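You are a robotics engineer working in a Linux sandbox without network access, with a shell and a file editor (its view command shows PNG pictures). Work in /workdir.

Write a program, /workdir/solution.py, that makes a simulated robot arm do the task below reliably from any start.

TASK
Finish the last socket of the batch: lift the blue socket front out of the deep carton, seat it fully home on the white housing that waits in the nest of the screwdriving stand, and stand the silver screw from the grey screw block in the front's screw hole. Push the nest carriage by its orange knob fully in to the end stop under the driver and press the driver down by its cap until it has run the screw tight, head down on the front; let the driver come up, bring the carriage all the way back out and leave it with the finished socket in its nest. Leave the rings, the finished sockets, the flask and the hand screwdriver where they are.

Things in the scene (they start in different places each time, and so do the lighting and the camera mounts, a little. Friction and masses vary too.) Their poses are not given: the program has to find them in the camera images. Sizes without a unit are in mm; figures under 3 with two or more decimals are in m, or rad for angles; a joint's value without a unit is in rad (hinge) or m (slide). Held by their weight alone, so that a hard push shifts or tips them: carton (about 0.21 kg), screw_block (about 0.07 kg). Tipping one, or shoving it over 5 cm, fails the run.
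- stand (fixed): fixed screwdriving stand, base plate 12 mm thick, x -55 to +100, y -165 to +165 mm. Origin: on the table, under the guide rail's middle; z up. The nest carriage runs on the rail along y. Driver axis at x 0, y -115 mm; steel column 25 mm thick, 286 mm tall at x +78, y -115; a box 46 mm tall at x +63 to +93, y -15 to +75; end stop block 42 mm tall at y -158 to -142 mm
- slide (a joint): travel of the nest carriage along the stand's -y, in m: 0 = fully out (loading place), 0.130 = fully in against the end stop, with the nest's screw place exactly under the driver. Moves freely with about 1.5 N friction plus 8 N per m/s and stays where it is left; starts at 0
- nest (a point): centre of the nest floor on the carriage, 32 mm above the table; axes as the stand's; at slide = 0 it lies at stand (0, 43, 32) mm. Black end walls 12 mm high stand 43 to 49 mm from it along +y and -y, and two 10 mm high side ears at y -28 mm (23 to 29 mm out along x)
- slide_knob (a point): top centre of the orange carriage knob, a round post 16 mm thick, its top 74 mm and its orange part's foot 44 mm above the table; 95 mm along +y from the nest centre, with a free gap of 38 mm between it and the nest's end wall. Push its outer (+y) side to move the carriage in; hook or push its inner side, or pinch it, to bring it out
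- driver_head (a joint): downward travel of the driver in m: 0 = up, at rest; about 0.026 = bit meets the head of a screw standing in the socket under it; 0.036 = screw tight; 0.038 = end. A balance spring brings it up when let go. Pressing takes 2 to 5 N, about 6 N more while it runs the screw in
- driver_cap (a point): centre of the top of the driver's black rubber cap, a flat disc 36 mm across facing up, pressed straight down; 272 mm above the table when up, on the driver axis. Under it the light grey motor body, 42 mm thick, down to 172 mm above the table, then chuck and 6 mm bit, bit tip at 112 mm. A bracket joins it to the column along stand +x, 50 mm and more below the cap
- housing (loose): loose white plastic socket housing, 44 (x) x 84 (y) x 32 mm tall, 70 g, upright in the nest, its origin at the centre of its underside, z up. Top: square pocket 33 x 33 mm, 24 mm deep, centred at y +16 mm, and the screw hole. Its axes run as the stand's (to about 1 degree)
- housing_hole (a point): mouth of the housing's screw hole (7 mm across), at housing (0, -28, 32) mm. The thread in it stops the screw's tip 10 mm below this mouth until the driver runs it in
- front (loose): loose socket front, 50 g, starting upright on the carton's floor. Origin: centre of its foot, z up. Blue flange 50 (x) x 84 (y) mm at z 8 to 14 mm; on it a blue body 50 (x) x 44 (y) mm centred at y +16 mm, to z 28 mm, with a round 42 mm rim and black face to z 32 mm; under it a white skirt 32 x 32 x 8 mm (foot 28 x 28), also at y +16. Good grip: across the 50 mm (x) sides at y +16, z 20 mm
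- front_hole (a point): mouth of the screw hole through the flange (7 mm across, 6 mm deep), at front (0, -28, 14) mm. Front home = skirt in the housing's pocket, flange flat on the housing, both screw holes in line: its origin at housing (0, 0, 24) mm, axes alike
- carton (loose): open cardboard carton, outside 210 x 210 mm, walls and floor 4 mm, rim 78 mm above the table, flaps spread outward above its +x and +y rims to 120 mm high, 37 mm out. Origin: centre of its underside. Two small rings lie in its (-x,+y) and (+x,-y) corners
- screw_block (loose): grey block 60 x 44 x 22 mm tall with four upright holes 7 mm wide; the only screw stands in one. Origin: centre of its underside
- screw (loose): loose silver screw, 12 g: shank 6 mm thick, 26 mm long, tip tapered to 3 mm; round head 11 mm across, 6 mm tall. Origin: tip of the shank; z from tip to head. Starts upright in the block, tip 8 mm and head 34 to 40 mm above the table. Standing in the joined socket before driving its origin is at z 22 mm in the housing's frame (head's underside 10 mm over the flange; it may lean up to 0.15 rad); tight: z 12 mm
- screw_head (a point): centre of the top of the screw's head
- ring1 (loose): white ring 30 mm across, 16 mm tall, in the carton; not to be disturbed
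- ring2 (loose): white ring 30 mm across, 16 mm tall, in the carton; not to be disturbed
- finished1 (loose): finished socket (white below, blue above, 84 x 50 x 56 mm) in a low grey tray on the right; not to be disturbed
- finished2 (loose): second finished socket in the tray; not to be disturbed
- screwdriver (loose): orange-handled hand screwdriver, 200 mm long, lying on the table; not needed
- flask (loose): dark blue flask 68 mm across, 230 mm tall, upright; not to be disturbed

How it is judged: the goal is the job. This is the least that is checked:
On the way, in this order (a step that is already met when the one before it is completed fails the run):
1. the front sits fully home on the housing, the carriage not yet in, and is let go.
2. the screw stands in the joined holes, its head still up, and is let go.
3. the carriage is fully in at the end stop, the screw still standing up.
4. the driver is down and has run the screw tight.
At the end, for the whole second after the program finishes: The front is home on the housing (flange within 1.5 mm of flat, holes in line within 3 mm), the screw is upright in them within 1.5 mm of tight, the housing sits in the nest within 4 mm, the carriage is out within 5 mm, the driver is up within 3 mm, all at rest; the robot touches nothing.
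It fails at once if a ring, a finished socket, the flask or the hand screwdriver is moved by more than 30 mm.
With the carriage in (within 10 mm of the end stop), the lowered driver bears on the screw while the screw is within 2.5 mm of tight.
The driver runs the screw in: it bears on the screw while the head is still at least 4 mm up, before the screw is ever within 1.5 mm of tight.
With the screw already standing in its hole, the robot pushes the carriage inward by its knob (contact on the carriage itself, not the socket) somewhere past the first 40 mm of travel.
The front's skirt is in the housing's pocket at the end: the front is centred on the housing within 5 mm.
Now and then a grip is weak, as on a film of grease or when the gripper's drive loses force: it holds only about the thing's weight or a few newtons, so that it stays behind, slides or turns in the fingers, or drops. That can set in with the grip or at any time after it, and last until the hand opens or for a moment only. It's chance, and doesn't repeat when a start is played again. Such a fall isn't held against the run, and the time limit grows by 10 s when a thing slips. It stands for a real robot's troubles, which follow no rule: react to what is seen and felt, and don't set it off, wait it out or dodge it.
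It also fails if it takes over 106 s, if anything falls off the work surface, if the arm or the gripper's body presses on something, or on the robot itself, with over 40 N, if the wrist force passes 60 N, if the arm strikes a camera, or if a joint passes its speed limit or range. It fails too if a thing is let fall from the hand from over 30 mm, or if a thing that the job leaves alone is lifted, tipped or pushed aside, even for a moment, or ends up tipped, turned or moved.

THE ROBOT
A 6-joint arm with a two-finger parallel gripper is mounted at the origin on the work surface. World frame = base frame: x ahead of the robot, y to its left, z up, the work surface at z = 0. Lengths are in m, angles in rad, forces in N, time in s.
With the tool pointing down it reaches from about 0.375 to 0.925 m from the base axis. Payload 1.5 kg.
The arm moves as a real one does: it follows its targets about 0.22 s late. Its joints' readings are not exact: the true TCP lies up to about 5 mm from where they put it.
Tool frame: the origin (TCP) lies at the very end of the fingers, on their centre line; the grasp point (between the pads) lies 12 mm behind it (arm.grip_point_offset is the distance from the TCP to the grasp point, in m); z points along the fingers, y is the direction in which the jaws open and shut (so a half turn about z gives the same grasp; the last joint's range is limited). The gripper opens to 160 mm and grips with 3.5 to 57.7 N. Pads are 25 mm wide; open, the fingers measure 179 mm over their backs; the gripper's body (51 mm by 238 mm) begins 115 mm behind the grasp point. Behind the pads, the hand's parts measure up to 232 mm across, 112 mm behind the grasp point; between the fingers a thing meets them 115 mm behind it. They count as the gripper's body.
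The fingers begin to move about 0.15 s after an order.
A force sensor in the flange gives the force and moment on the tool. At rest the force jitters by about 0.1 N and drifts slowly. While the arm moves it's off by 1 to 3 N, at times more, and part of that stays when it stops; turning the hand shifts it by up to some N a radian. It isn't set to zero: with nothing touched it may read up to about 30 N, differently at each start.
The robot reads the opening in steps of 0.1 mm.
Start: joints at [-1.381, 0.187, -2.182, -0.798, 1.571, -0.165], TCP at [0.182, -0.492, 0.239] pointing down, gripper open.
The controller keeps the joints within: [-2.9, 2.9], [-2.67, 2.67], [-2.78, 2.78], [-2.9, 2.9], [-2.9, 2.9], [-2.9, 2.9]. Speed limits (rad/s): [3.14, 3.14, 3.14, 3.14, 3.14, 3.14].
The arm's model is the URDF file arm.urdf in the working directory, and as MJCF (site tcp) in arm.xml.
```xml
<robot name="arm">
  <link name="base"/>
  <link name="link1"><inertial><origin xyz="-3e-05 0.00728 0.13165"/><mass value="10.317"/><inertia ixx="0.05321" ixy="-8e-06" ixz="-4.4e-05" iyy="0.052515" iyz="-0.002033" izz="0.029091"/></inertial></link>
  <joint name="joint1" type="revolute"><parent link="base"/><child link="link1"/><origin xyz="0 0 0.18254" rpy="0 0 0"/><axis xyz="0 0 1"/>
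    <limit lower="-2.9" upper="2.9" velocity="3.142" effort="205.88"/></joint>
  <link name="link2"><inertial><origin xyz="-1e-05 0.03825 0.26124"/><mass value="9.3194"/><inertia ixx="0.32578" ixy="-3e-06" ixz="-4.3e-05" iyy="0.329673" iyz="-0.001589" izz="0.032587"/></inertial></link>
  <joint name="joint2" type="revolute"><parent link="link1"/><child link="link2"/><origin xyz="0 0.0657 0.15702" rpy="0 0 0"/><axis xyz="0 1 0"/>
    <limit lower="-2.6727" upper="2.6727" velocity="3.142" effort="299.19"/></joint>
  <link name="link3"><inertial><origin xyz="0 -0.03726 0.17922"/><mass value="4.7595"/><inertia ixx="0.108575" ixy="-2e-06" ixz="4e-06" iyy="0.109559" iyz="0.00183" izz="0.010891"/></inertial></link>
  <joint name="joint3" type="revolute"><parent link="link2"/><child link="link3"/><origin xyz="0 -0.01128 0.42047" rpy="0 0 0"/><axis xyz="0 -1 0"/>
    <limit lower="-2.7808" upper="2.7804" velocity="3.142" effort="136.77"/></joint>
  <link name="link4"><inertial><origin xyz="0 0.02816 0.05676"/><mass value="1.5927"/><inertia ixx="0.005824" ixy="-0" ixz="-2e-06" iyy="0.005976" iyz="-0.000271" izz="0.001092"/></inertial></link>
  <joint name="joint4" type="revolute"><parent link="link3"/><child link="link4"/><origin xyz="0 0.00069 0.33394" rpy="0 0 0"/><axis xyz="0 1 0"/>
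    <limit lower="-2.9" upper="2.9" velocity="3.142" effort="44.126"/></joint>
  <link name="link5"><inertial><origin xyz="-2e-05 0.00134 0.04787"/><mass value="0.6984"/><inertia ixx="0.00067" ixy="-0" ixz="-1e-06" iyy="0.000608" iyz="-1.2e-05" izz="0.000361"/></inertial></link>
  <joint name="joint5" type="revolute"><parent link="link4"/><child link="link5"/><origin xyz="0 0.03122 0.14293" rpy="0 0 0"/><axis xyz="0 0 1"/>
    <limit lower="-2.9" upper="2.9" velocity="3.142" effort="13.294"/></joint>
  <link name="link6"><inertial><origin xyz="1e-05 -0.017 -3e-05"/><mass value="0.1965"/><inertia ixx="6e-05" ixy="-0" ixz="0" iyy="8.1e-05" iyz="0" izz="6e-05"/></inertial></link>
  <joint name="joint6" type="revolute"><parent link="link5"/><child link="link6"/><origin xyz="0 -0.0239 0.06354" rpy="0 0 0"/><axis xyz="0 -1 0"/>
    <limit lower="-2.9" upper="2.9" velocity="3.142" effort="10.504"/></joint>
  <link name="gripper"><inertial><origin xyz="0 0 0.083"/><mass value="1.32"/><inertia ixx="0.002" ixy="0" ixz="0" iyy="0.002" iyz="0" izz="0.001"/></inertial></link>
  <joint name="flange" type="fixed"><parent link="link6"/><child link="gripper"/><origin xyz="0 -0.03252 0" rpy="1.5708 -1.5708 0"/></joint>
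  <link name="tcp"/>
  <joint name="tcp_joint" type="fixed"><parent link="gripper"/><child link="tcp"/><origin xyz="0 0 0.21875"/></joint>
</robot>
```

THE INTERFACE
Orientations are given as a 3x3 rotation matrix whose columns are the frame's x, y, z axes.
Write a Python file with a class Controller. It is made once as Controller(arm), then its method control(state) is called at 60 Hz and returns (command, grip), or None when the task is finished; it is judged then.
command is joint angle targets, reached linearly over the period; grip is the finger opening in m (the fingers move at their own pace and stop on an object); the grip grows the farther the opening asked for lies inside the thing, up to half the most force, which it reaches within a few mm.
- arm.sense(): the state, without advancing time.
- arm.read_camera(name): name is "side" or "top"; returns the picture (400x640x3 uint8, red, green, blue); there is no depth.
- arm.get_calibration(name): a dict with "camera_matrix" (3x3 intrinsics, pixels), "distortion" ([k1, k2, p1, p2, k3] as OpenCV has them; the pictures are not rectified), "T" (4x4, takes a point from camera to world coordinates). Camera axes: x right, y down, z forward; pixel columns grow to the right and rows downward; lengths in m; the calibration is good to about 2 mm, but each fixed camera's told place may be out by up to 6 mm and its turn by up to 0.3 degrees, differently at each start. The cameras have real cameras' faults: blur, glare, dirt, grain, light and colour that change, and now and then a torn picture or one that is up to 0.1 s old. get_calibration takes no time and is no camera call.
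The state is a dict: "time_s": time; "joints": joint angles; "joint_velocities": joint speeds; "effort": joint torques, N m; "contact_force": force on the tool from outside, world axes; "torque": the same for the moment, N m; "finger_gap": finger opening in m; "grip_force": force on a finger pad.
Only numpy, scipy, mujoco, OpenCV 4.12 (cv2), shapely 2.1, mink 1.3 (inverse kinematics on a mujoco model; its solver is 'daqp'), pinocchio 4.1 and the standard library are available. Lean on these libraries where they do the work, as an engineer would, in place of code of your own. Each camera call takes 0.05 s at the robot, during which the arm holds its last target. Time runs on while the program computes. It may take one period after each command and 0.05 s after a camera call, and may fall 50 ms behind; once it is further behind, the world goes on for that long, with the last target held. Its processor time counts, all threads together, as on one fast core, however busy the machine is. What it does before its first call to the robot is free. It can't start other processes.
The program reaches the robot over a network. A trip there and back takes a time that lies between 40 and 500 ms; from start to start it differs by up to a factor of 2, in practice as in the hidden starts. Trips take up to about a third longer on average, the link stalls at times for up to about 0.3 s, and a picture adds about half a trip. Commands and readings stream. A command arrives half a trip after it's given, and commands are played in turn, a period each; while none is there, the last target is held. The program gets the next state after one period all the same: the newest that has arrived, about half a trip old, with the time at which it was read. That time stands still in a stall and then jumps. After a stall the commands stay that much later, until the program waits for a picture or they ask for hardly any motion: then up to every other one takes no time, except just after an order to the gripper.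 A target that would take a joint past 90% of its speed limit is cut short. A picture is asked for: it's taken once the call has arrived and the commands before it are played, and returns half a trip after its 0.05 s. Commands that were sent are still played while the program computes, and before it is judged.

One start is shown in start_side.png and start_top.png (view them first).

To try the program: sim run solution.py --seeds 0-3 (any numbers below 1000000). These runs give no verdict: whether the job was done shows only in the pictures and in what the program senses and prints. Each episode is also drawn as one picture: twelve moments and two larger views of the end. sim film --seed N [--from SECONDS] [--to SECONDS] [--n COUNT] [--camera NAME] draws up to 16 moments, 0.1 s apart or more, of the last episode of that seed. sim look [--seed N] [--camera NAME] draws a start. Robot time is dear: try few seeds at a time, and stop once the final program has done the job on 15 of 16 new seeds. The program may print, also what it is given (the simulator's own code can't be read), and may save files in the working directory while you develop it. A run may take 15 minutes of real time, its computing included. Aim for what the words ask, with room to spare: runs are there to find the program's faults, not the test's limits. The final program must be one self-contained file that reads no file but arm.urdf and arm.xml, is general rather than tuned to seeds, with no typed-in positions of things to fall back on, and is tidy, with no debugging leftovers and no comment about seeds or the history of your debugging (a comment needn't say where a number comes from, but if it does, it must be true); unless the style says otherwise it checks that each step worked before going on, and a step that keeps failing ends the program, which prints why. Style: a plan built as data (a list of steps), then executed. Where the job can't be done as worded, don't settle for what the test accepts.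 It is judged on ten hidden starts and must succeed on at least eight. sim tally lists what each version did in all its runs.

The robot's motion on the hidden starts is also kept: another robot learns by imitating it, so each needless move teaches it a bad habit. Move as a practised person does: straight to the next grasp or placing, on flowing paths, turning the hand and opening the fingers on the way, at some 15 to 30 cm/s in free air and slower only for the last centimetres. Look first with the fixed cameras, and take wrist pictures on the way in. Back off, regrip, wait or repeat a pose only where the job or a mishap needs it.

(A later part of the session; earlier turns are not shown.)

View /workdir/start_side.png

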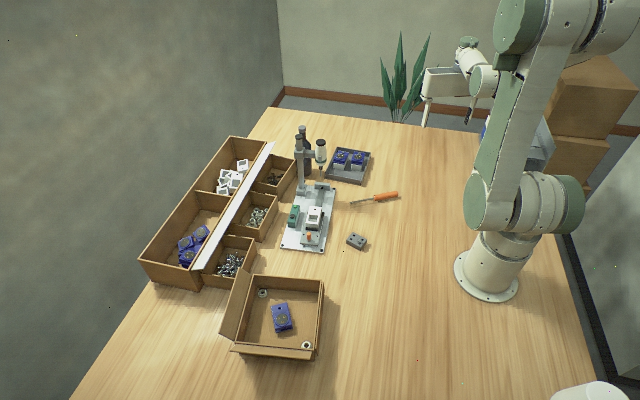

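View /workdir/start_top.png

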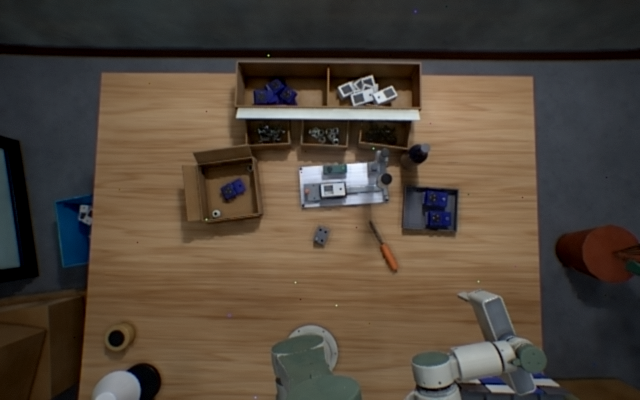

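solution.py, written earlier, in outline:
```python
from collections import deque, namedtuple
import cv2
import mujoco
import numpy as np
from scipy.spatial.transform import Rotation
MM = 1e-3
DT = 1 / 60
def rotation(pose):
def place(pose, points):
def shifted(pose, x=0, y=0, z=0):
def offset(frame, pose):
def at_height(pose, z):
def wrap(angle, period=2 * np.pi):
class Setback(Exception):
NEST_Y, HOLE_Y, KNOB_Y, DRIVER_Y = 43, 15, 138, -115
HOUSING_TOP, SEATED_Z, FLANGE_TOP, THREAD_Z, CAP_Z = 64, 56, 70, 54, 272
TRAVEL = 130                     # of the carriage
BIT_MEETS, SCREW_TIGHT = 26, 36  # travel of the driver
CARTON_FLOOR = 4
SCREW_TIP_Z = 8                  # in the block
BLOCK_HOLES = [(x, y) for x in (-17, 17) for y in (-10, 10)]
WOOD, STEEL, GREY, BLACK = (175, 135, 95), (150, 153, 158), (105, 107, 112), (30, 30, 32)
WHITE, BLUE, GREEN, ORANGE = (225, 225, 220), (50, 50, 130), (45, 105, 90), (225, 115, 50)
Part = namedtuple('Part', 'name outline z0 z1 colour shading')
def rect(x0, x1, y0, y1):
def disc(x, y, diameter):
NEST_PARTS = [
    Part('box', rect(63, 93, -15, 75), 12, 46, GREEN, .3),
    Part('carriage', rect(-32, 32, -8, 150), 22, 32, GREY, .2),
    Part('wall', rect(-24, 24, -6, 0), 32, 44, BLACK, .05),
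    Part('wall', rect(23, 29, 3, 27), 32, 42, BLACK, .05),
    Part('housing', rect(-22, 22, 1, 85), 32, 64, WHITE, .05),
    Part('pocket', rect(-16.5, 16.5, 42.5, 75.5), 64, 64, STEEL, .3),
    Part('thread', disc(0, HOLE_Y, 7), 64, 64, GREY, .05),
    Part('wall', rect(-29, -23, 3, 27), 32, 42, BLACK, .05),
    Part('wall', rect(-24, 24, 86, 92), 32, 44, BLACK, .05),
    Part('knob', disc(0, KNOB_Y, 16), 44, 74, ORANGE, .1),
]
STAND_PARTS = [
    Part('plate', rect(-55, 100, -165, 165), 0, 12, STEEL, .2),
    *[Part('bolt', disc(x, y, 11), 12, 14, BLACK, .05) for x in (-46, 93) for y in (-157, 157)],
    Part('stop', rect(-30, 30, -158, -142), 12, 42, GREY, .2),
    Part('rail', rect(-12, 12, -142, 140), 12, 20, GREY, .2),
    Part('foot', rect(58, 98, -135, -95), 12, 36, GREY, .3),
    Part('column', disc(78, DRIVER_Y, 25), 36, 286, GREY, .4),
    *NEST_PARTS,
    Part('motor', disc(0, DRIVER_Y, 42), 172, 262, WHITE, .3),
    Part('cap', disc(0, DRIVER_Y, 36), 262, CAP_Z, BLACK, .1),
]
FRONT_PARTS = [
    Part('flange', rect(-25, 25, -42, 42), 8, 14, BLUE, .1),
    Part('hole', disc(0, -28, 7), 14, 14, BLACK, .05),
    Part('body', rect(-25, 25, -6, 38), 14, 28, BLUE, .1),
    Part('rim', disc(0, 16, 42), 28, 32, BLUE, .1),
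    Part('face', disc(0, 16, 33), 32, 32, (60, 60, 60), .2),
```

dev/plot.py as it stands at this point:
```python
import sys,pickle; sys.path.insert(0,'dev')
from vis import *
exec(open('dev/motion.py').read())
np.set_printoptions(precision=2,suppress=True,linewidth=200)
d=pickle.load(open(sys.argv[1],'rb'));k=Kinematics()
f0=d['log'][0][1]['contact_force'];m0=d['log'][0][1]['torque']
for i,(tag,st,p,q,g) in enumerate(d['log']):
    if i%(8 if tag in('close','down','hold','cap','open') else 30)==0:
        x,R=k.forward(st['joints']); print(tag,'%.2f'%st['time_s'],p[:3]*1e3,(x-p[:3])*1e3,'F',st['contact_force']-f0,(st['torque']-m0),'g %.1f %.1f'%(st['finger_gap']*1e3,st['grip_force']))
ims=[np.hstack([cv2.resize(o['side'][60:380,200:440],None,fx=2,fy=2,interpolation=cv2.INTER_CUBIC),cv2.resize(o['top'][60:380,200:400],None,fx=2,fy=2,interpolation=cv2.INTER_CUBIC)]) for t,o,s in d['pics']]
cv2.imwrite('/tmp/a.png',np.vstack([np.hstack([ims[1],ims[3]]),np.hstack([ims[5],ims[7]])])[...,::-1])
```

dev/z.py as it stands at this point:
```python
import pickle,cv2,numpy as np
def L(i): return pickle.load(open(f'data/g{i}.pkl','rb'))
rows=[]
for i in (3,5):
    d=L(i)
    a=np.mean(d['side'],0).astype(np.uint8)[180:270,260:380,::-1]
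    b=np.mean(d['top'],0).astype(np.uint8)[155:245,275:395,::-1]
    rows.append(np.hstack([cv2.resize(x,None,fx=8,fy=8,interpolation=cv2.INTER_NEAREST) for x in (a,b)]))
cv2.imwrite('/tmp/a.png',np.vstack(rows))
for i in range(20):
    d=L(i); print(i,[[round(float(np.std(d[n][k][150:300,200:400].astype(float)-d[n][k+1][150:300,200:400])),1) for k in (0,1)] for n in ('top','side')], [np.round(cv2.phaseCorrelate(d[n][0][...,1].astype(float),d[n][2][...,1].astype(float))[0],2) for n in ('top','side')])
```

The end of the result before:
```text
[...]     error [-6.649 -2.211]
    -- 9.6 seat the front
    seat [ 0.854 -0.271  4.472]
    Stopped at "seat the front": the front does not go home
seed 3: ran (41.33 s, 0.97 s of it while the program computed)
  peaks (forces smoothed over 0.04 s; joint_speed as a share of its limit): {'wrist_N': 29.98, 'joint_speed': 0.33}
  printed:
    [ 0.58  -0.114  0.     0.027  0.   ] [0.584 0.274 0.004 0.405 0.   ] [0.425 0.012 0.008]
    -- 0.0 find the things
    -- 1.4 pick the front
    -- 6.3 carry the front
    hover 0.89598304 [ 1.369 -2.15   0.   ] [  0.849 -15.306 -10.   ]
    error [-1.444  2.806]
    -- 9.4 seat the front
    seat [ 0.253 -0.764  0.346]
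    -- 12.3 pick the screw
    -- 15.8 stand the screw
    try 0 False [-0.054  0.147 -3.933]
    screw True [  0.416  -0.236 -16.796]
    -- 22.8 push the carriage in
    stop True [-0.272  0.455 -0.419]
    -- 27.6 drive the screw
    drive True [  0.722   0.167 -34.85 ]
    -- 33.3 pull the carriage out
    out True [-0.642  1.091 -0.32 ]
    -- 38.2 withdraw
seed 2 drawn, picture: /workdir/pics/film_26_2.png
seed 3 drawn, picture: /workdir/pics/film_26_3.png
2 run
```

```bash
cd /workdir; cat > dev/show.py <<'E'
import sys,pickle; sys.path.insert(0,'.')
from solution import *
np.set_printoptions(precision=1,suppress=True,linewidth=200)
d=pickle.load(open(f'data/r{sys.argv[1]}.pkl','rb')); S=d['job']['stand']; n=int(sys.argv[3]) if len(sys.argv)>3 else 8
f0=None
for i,(tag,st,t,p,o) in enumerate(d['log']):
    if any(w in tag for w in sys.argv[2].split(',')):
        if f0 is None: f0=st['contact_force'];m0=st['torque']
        if i%n==0: print(tag[:12],'%.2f'%st['time_s'],offset(S,t),offset(S,p),'F',(st['contact_force']-f0)@rotation(S),'M',(st['torque']-m0)@rotation(S)/.22,'g %.1f %.1f'%(st['finger_gap']*1e3,st['grip_force']))
E
cat > dev/pics.py <<'E'
import sys,pickle; sys.path.insert(0,'.')
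from solution import *
class A:
    def __init__(s,d): s.d=d
    def get_calibration(s,n): return s.d['cal'][n]
rows=[]
for sd in sys.argv[1:]:
    d=pickle.load(open(f'data/r{sd}.pkl','rb')); row=[]
    for tag,n,p,st,_ in d['pics'][2:]:
        u=np.int32(Camera(A(d),n).project(place(d['job']['stand'],(0,40,70))))
        im=cv2.resize(p[u[1]-25:u[1]+25,u[0]-21:u[0]+21],None,fx=5,fy=5,interpolation=cv2.INTER_CUBIC); cv2.putText(im,sd+' '+tag,(2,12),0,.45,(255,0,0)); row.append(im)
    rows.append(np.hstack(row))
W=max(r.shape[1] for r in rows)
cv2.imwrite('/tmp/a.png',np.vstack([np.pad(r,((0,0),(0,W-r.shape[1]),(0,0))) for r in rows])[...,::-1])
E
python dev/show.py 2 seat 6; python dev/show.py 3 seat,stand,push,drive,pull 12; python dev/pics.py 2 3
```

View /tmp/a.png

View /workdir/pics/film_26_3.png

```text
seat the fro 10.11 [ 5.7 61.6 81.8] [ 6.4 62.  82. ] F [ 0.2  0.2 -0.1] M [ 0.  -0.1 -0.1] g 49.9 28.8
seat the fro 10.21 [ 1.8 59.3 80.3] [ 6.3 62.  82. ] F [ 0.1  0.  -0. ] M [ 0.  -0.  -0.1] g 49.9 28.8
seat the fro 10.29 [ 0.  58.2 76.5] [ 6.3 62.  82. ] F [ 0.2  0.1 -0.3] M [-0.1 -0.  -0.1] g 49.9 28.8
seat the fro 10.41 [-0.  58.2 75.5] [ 6.3 62.  82. ] F [0.4 0.3 0.3] M [ 0.1 -0.1 -0. ] g 49.9 28.8
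seat the fro 10.50 [-0.  58.2 75.5] [ 5.1 61.1 81.6] F [0.5 0.3 0.3] M [ 0.  -0.2 -0.1] g 49.9 28.8
seat the fro 10.60 [-0.  58.2 75.5] [ 2.4 59.5 79.8] F [0.4 0.  0.2] M [-0.1  0.  -0.1] g 49.9 28.9
seat the fro 10.71 [-0.  58.2 74.2] [ 0.1 58.6 76.6] F [ 1.5  1.1 -0.5] M [-0.1  0.1 -0.1] g 49.9 28.9
seat the fro 10.80 [-0.  58.2 72.6] [-0.1 58.3 75.7] F [0.7 0.  0.3] M [ 0.  0. -0.] g 49.9 28.9
seat the fro 10.92 [-0.  58.2 72.3] [ 0.3 58.3 75.7] F [ 0.8 -0.3  0.1] M [-0. -0. -0.] g 49.9 28.9
seat the fro 11.00 [-0.  58.2 72.2] [ 0.5 58.3 75.6] F [ 0.9 -0.1  0.1] M [ 0.  -0.  -0.1] g 49.9 28.9
seat the fro 11.10 [-0.  58.2 71.4] [ 0.3 58.3 74.2] F [0.3 0.1 0.2] M [-0.  -0.  -0.1] g 49.9 28.9
seat the fro 11.22 [-0.  58.2 69.9] [-0.1 58.3 72.7] F [0.5 0.5 0.3] M [-0.1 -0.1 -0.1] g 49.9 28.9
seat the fro 11.31 [-0.  58.2 69.1] [-0.  58.3 72.4] F [ 0.5 -0.   0.8] M [ 0.   0.  -0.1] g 49.9 28.9
seat the fro 11.41 [-0.  58.2 68.8] [ 0.2 58.3 72.1] F [ 0.5 -0.   0.9] M [-0. -0. -0.] g 49.9 28.8
seat the fro 11.52 [-0.  58.2 68.1] [ 0.1 58.2 71.1] F [ 0.8 -0.3 -0.1] M [-0.1 -0.  -0. ] g 49.9 28.9
seat the fro 11.61 [-0.  58.2 67.4] [ 0.7 58.1 70.7] F [-0.5  0.8  3. ] M [-0.4  0.5 -0.2] g 49.9 28.8
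seat the fro 9.93 [ 0.1 58.1 78.2] [ 1.4 56.2 82. ] F [ 0.5  0.5 -0.2] M [0. 0. 0.] g 49.9 28.8
seat the fro 10.15 [ 0.  58.3 75.5] [ 1.4 56.2 82. ] F [ 0.5  0.4 -0.1] M [-0.  0. -0.] g 49.9 28.8
seat the fro 10.35 [ 0.  58.3 75. ] [-0.  57.  77.6] F [-0.   0.1 -0.8] M [0.  0.1 0. ] g 49.9 28.8
seat the fro 10.55 [ 0.  58.3 72.2] [-0.1 57.9 75.6] F [ 0.2  0.5 -0.2] M [ 0.  -0.1 -0. ] g 49.9 28.8
seat the fro 10.75 [ 0.  58.3 71.7] [ 0.4 58.1 74.7] F [ 0.9  0.3 -0.7] M [-0.  -0.1 -0. ] g 49.9 28.8
seat the fro 10.95 [-0.  58.3 69.3] [-0.2 58.2 72.3] F [ 0.3  0.5 -0. ] M [-0.3  0.   0. ] g 49.9 28.8
seat the fro 11.08 [-0.  58.3 68.6] [ 0.1 58.1 72.1] F [0.7 0.3 0.1] M [-0.4  0.1  0. ] g 49.9 28.8
seat the fro 11.35 [-0.  58.3 66.9] [ 0.2 57.6 69.8] F [ 1.1 -1.   0.1] M [-1.9 -0.8 -0.2] g 49.9 28.9
seat the fro 11.55 [-0.  58.3 65.7] [ 0.2 57.7 69. ] F [ 1.  -2.   0.3] M [-2.5 -0.8 -0.2] g 49.9 28.8
seat the fro 11.75 [-0.  58.3 64.8] [ 0.2 57.8 67.4] F [ 1.2 -2.5  0.3] M [-3.1 -1.  -0.2] g 49.9 28.9
seat the fro 11.93 [-0.  58.3 66.3] [ 0.3 57.5 66.3] F [-0.5 -2.8  4.7] M [-3.2  1.9 -0.1] g 49.9 28.8
seat the fro 12.14 [-0.  58.3 66.3] [ 0.9 57.5 66.3] F [-2.7 -2.1 10.7] M [-2.4  4.7 -0.1] g 49.9 28.8
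stand the sc 16.52 [-151.   130.4   32.2] [-150.9  130.4   30. ] F [1.3 0.1 0.7] M [-0.  -0.1  0.1] g 9.6 28.8
stand the sc 16.72 [-151.   130.4   58.8] [-151.   130.4   30. ] F [ 1.4 -0.   0.8] M [-0.  -0.1  0.1] g 9.6 28.9
stand the sc 16.93 [-145.4  126.1  101.7] [-152.4  130.6   33.8] F [ 0.6  1.9 -1.2] M [ 0.  -0.2  0. ] g 9.6 28.8
stand the sc 17.11 [-121.5  107.8  120.7] [-152.7  130.6   58.4] F [1.7 0.5 0. ] M [-0.  -0.1 -0. ] g 9.6 28.9
stand the sc 17.32 [-78.7  75.1 122. ] [-143.9  125.8  100.1] F [ 0.6 -0.2  0.1] M [0.2 0.1 0. ] g 9.6 28.9
stand the sc 17.52 [-34.7  41.5 122. ] [-122.1  109.1  117.5] F [-0.7  2.1 -1. ] M [ 0.3  0.3 -0. ] g 9.6 28.9
stand the sc 17.70 [ -6.3  19.8 120.1] [-87.6  82.7 121.1] F [2.5 1.6 1.3] M [ 0.1  0.1 -0. ] g 9.6 28.9
stand the sc 17.91 [ -0.   15.  104.6] [-44.   49.1 120.9] F [-1.   0.7 -1.2] M [-0.2 -0.3  0. ] g 9.6 28.8
stand the sc 18.12 [ 0.  15.  95.2] [-12.3  24.7 118.2] F [ 0.6 -1.   0.9] M [-0.3 -0.4 -0. ] g 9.6 28.8
stand the sc 18.32 [ 0. 15. 95.] [ -4.6  18.1 104.3] F [1.6 1.  1.2] M [-0.1 -0.1  0. ] g 9.6 28.8
stand the sc 18.52 [ 0. 15. 95.] [-1.9 16.2 95.5] F [1.2 0.5 0.2] M [-0. -0.  0.] g 9.6 28.9
stand the sc 18.71 [ 0. 15. 94.] [-0.2 15.3 95.5] F [ 0.3  1.  -0.2] M [ 0.  -0.1 -0. ] g 9.6 28.8
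stand the sc 18.93 [ 0.  15.  93.4] [-0.  15.1 95.3] F [0.4 1.1 0.2] M [ 0.1 -0.   0. ] g 9.6 28.8
stand the sc 19.12 [ 0.  15.  92.6] [ 0.  15.  94.2] F [0.2 0.8 0.1] M [-0. -0.  0.] g 9.6 28.8
stand the sc 19.31 [ 0.  15.  91.6] [ 0.1 15.  93.5] F [0.5 0.3 0.2] M [ 0. -0.  0.] g 9.6 28.8
stand the sc 19.52 [ 0.  15.  90.9] [ 0.3 14.9 92.7] F [0.8 0.  0.2] M [-0.  0.  0.] g 9.6 28.9
stand the sc 19.72 [ 0. 15. 90.] [ 0.3 14.9 91.9] F [0.9 0.4 0.6] M [0. 0. 0.] g 9.6 28.9
stand the sc 19.91 [ 0.  15.  89.4] [ 0.4 14.9 91.2] F [0.6 0.6 0.8] M [-0.  -0.1 -0. ] g 9.6 28.8
stand the sc 20.12 [ 0.  15.  88.3] [ 0.1 15.1 90.1] F [0.5 0.8 0.5] M [ 0.3  0.  -0. ] g 9.6 28.8
stand the sc 20.32 [ 0. 15. 88.] [ 0.1 15.1 89.5] F [-0.1  0.9  0.5] M [ 0.4  0.  -0. ] g 9.6 28.9
stand the sc 20.52 [ 0. 15. 88.] [ 0.  15.1 88.4] F [0.2 0.8 0.6] M [ 0.4 -0.  -0. ] g 9.6 28.9
stand the sc 20.73 [ 0.  15.  85.3] [-0.  15.1 88. ] F [0.4 0.7 0.6] M [0.3 0.  0. ] g 9.6 28.8
stand the sc 20.92 [ 0. 15. 84.] [ 0.1 15.1 88. ] F [0.5 1.1 0.8] M [0.5 0.1 0. ] g 9.6 28.8
stand the sc 21.11 [ 0.  15.  82.1] [-0.1 15.1 85.3] F [0.2 0.8 0.4] M [ 0.4 -0.1 -0. ] g 9.6 28.8
stand the sc 21.31 [ 0.  15.  80.2] [-0.  15.1 84. ] F [0.5 0.6 1. ] M [ 0.4  0.  -0. ] g 9.6 28.8
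stand the sc 21.51 [ 0.  15.  78.8] [ 0.1 15.1 82.3] F [0.9 1.1 1. ] M [ 0.5 -0.1 -0. ] g 9.6 28.8
stand the sc 21.72 [ 0.  15.  76.7] [-0.  14.9 80.3] F [0.8 0.5 1.4] M [ 0.4 -0.1  0. ] g 9.6 28.9
stand the sc 21.93 [ 0.  15.  75.2] [ 0.  14.9 78.6] F [0.5 0.8 1.5] M [ 0.5 -0.1 -0. ] g 9.6 28.8
stand the sc 22.12 [ 0.  15.  74.5] [-0.  14.9 76.7] F [0.9 0.4 0.2] M [ 0.4 -0.1  0. ] g 9.6 28.8
stand the sc 22.32 [ 0.  15.  74.5] [ 0.1 14.9 75.3] F [0.1 1.5 2.8] M [0.7 0.5 0. ] g 9.6 28.9
stand the sc 22.52 [ 0.  15.  75.2] [ 0.5 14.7 75.2] F [-0.2  0.9  5. ] M [ 0.8  1.1 -0. ] g 9.6 28.9
stand the sc 22.72 [ 0.  15.  75.2] [ 0.5 14.7 75.1] F [-0.3  1.2  5.2] M [0.8 1.2 0. ] g 9.6 28.9
push the car 23.50 [ 0.  15.  78.4] [-0.4 15.  75. ] F [ 1.3  0.2 -0.3] M [ 0.  -0.1  0. ] g 26.0 0.0
push the car 23.70 [  0.   16.1 101.1] [-0.1 14.9 75.1] F [0.9 0.8 0.2] M [ 0.1 -0.1 -0. ] g 26.0 0.0
push the car 23.89 [  0.   35.8 106.9] [-1.3 15.3 78.7] F [ 1.6  1.8 -0.7] M [-0. -0.  0.] g 26.0 0.0
push the car 24.09 [  0.   84.4 104.4] [  1.2  15.9 100. ] F [1.1 0.1 0.1] M [-0.3 -0.1 -0. ] g 26.0 0.0
push the car 24.28 [  0.  137.9 101.7] [  1.6  34.1 107.1] F [ 1.5 -0.8  0.7] M [-0.5 -0.1  0.1] g 3.7 0.0
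push the car 24.49 [  0.  166.3  93.8] [ -0.2  81.7 103.8] F [-0.3  0.1  1.6] M [-0.1 -0.1  0.1] g 0.5 0.0
push the car 24.69 [  0.  170.5  65.6] [  0.2 132.9 102.1] F [ 2.  -0.8  1.6] M [ 0.4 -0.   0. ] g 0.5 0.0
push the car 24.89 [  0.  162.8  54.1] [  1.2 162.8  94.2] F [0.3 1.2 1.4] M [0.4 0.  0.1] g 0.5 0.0
push the car 25.09 [  0. 144.  54.] [ -0.6 169.2  67.8] F [ 1.2  1.2 -0.4] M [ 0.2 -0.   0. ] g 0.5 0.0
push the car 25.30 [ -0. 120.  54.] [ -0.5 163.   55.3] F [1.  0.8 0.5] M [ 0.2 -0.   0. ] g 0.5 0.0
push the car 25.50 [-0. 96. 54.] [  0.5 145.   55. ] F [-0.9  2.8  1.1] M [ 2.5  1.1 -0.1] g 0.5 1.0
push the car 25.70 [-0. 72. 54.] [  0.7 120.7  54.8] F [0.1 2.1 2.3] M [2.5 0.5 0. ] g 0.5 1.1
push the car 25.89 [-0. 48. 54.] [ 0.7 97.9 54.7] F [0.7 3.6 3.8] M [ 2.6 -0.5  0. ] g 0.5 1.3
push the car 26.09 [ 0.  34.8 54. ] [ 0.7 74.  54.4] F [1.5 5.2 0.9] M [ 2.6 -1.5  0.1] g 0.5 1.3
push the car 26.28 [ 0.  34.5 54. ] [ 0.5 51.3 54.3] F [3.6 3.4 1.8] M [ 2.3 -2.6  0.2] g 0.5 1.4
push the car 26.47 [ 0.  33.3 54. ] [-0.4 37.4 53.7] F [2.8 2.4 1. ] M [ 1.4 -2.   0.1] g 0.5 0.9
push the car 26.68 [ 0.  30.4 54. ] [-0.5 35.2 53.6] F [2.2 2.3 0.9] M [ 1.6 -1.3  0.1] g 0.5 0.9
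push the car 26.89 [ 0.  29.1 54. ] [-0.5 33.5 53.7] F [2.  2.3 0.4] M [ 1.8 -0.8  0.1] g 0.5 0.9
push the car 27.10 [ 0.  26.3 54. ] [-0.5 30.8 53.7] F [ 1.   2.5 -0.2] M [ 1.7 -0.4  0. ] g 0.5 0.8
push the car 27.29 [ 0.  24.7 54. ] [-0.4 29.2 53.7] F [ 0.2  2.6 -0.4] M [ 1.8  0.1 -0. ] g 0.5 0.8
push the car 27.49 [ 0. 24. 54.] [-0.3 29.  53.6] F [-2.9  7.7  3.6] M [ 7.1  3.5 -0.1] g 0.5 3.1
drive the sc 27.70 [ 0.  31.1 56.3] [-0.2 29.  53.5] F [-4.1 10.1  5.6] M [10.3  4.8 -0.1] g 0.5 4.5
drive the sc 27.88 [ 0.  35.  78.2] [-0.2 29.  53.5] F [-3.7  9.   4.7] M [ 9.4  4.6 -0.1] g 0.5 4.1
drive the sc 28.09 [  0.   35.  127.3] [-0.8 29.1 56.3] F [ 0.4 -0.4 -1.4] M [-0.2  0.1 -0. ] g 0.5 0.0
drive the sc 28.30 [  0.   35.  183.3] [-1.2 33.3 79.1] F [-0.3  0.4 -1.3] M [ 0.1 -0.2 -0. ] g 0.5 0.0
drive the sc 28.49 [  0.   34.9 239.3] [ -0.9  33.7 123.2] F [ 1.3  1.5 -0.5] M [ 0.  -0.1  0.1] g 0.5 0.0
drive the sc 28.70 [  0.   25.1 284.8] [ -0.5  33.7 180.6] F [ 0.7  1.7 -1.5] M [ 0.1 -0.1  0.1] g 0.5 0.0
drive the sc 28.90 [ -0.   -8.2 303.8] [ -0.5  33.8 236.2] F [ 1.   2.  -0.2] M [0.1 0.1 0. ] g 0.5 0.0
drive the sc 29.10 [  0.  -62.8 303.7] [  0.   24.1 281.5] F [1.6 1.4 1. ] M [ 0.4 -0.   0. ] g 0.5 0.0
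drive the sc 29.30 [   0.  -103.4  301.6] [ -0.5  -8.1 301.8] F [0.5 1.3 2.8] M [ 0.3 -0.1  0. ] g 0.5 0.0
drive the sc 29.50 [   0.  -114.5  285.6] [ -1.2 -58.5 304.1] F [-0.6  0.6 -0.3] M [-0.2 -0.   0.1] g 0.5 0.0
drive the sc 29.67 [   0.  -114.5  267. ] [ -1.2 -93.2 302.2] F [ 1.3 -0.1  0.1] M [-0.3 -0.   0. ] g 0.5 0.0
drive the sc 29.90 [   0.  -114.5  258.4] [   0.1 -111.7  286.2] F [ 2.2 -1.4  1. ] M [-0.2 -0.1 -0. ] g 0.5 0.0
drive the sc 30.09 [   0.  -114.5  250.6] [   0.1 -113.1  269.6] F [-1.5  1.6  4.8] M [1.9 2.6 0. ] g 0.5 1.9
drive the sc 30.29 [   0.  -114.5  249. ] [   0.4 -113.4  260. ] F [-2.5  2.5  3.3] M [ 3.1  2.6 -0. ] g 0.5 1.8
drive the sc 30.50 [   0.  -114.5  248.9] [   0.5 -113.6  252. ] F [-1.   3.5  2.9] M [3.6 1.3 0. ] g 0.5 1.9
drive the sc 30.70 [   0.  -114.5  246.4] [   0.6 -113.8  249.7] F [-0.   4.6  4.4] M [4.4 0.8 0. ] g 0.5 1.9
drive the sc 30.89 [   0.  -114.5  246. ] [   0.7 -114.3  249.2] F [0.6 4.5 5. ] M [ 4.6  0.5 -0. ] g 0.5 2.0
drive the sc 31.10 [   0.  -114.5  244.1] [   0.7 -114.3  247.2] F [0.3 5.2 6.4] M [ 5.3  0.3 -0. ] g 0.5 3.0
drive the sc 31.30 [   0.  -114.5  243.5] [   0.7 -114.4  246.9] F [-2.4  7.1 10.3] M [ 7.3  3.8 -0. ] g 0.5 4.7
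drive the sc 31.49 [   0.  -114.5  242.4] [   0.7 -114.4  245.6] F [-2.8  7.6 10.5] M [7.4 4.  0. ] g 0.5 5.0
drive the sc 31.70 [   0.  -114.5  241.4] [   0.7 -114.4  244.7] F [-3.1  7.4 10.6] M [ 7.5  4.2 -0. ] g 0.5 5.0
drive the sc 31.90 [   0.  -114.5  240.4] [   0.7 -114.4  243.6] F [-2.9  7.4 10.6] M [ 7.5  4.3 -0. ] g 0.5 5.1
drive the sc 32.10 [   0.  -114.5  239.3] [   0.7 -114.4  242.6] F [-3.3  7.2 10.6] M [ 7.6  4.3 -0. ] g 0.5 5.1
drive the sc 32.30 [   0.  -114.5  238.3] [   0.7 -114.4  241.5] F [-3.4  7.5 10.9] M [ 7.6  4.4 -0. ] g 0.5 5.1
drive the sc 32.50 [   0.  -114.5  237.3] [   0.7 -114.4  240.5] F [-3.6  6.9 10.5] M [ 7.7  4.4 -0.1] g 0.5 5.2
drive the sc 32.70 [   0.  -114.5  236.3] [   0.7 -114.4  239.5] F [-3.4  7.  11.3] M [ 7.7  4.5 -0. ] g 0.5 5.2
drive the sc 32.89 [   0.  -114.5  235.3] [   0.7 -114.4  238.5] F [-3.4  7.2 10.9] M [7.7 4.6 0. ] g 0.5 5.2
drive the sc 33.10 [   0.  -114.5  234.3] [   0.7 -114.4  237.5] F [-3.3  7.6 11.7] M [ 7.7  4.6 -0. ] g 0.5 5.2
pull the car 33.30 [   0.  -114.5  237.2] [   0.7 -114.4  237.2] F [-8.1 10.8 18. ] M [11.  10.4  0. ] g 0.5 8.5
pull the car 33.50 [   0.  -114.5  245.9] [   0.8 -114.4  237. ] F [-13.3  12.8  24.5] M [14.1 15.8  0. ] g 0.5 11.7
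pull the car 33.70 [  -0.  -114.5  268.5] [   0.7 -114.3  237.4] F [-0.7  6.5  9.3] M [ 6.3  1.6 -0. ] g 0.5 4.4
pull the car 33.88 [  -0.  -112.9  295.9] [  -0.  -114.8  244.5] F [2.5 3.3 3. ] M [ 2.2 -2.9  0.1] g 0.5 1.7
pull the car 34.08 [  0.  -90.2 300. ] [  -1.2 -115.4  264.5] F [3.1 0.1 0.8] M [ 0.5 -1.7  0. ] g 0.5 0.8
pull the car 34.30 [ -0.  -44.9 298.2] [  -1.4 -114.6  292.4] F [ 1.6 -1.6  0.8] M [-0.4  0.  -0. ] g 0.5 0.0
pull the car 34.50 [ -0.  -21.5 277.7] [ -0.5 -89.7 298.7] F [ 0.5 -0.4  0.9] M [-0.4 -0.1  0. ] g 0.5 0.0
pull the car 34.68 [  0.  -18.5 229.6] [  0.3 -50.5 297.4] F [0.4 1.2 1. ] M [0.3 0.  0. ] g 0.5 0.0
pull the car 34.90 [  0.  -18.5 173.6] [  1.4 -24.4 277.8] F [2.4 1.6 3.1] M [ 0.3 -0.   0. ] g 0.5 0.0
pull the car 35.09 [  0.  -18.5 117.7] [  1.4 -19.1 234.1] F [-0.3  0.4  1.6] M [ 0.1 -0.   0. ] g 0.5 0.0
pull the car 35.30 [  0.  -18.5  74.8] [  1.5 -18.6 176.6] F [1.1 1.8 2.3] M [-0. -0. -0.] g 0.5 0.0
pull the car 35.49 [ -0.  -17.4  55.4] [  1.5 -18.6 123.3] F [0.5 0.1 1. ] M [-0.  -0.1  0. ] g 0.5 0.0
pull the car 35.68 [-0.  -3.2 54. ] [  0.3 -18.2  80.5] F [2.5 0.7 0.8] M [-0.  -0.1  0. ] g 0.5 0.0
pull the car 35.89 [ 0.  20.8 54. ] [ -0.  -16.5  57.9] F [ 0.3 -0.2 -0.6] M [-0.2 -0.   0. ] g 0.5 0.0
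pull the car 36.09 [ 0.  44.8 54. ] [ 0.6 -5.2 55.8] F [-0.2 -0.9  3.6] M [-2.8  1.4  0.1] g 0.5 1.2
pull the car 36.28 [-0.  68.8 54. ] [ 1.1 17.7 55. ] F [ 0.8 -2.   3.3] M [-2.6  0.2 -0. ] g 0.5 1.2
pull the car 36.50 [-0.  92.8 54. ] [ 1.1 43.8 54.8] F [ 1.  -3.9  3.5] M [-2.6 -1.2 -0. ] g 0.5 1.3
pull the car 36.70 [ -0.  112.5  54. ] [ 0.9 67.8 54.6] F [ 1.8 -1.1  2.5] M [-2.6 -2.4 -0.2] g 0.5 1.4
pull the car 36.90 [  0. 115.  54.] [ 0.5 91.8 54.2] F [ 2.8 -2.8  2.8] M [-2.6 -3.  -0.1] g 0.5 1.5
pull the car 37.09 [  0. 115.  54.] [ -0.5 110.2  53.5] F [ 3.2 -1.5  1.1] M [-1.5 -2.1 -0.1] g 0.5 1.0
pull the car 37.30 [  0.  117.8  54. ] [ -0.6 114.3  53.5] F [ 2.  -1.3  1.1] M [-1.6 -1.4 -0. ] g 0.5 0.9
pull the car 37.48 [  0.  118.5  54. ] [ -0.6 114.7  53.5] F [ 2.4 -2.3  0.4] M [-2.  -1.3 -0.1] g 0.5 0.9
pull the car 37.67 [ -0.  120.9  54. ] [ -0.6 117.4  53.5] F [ 2.  -1.6 -1.1] M [-1.8 -1.1 -0. ] g 0.5 0.8
pull the car 37.90 [ -0.  122.4  54. ] [ -0.6 118.8  53.6] F [ 1.5 -1.7 -1.9] M [-2.  -0.9 -0.1] g 0.5 0.9
pull the car 38.10 [ -0. 123.  54.] [ -0.6 119.   53.7] F [ 1.4 -5.6 -3.9] M [-6.3 -1.7 -0.2] g 0.5 2.9
```

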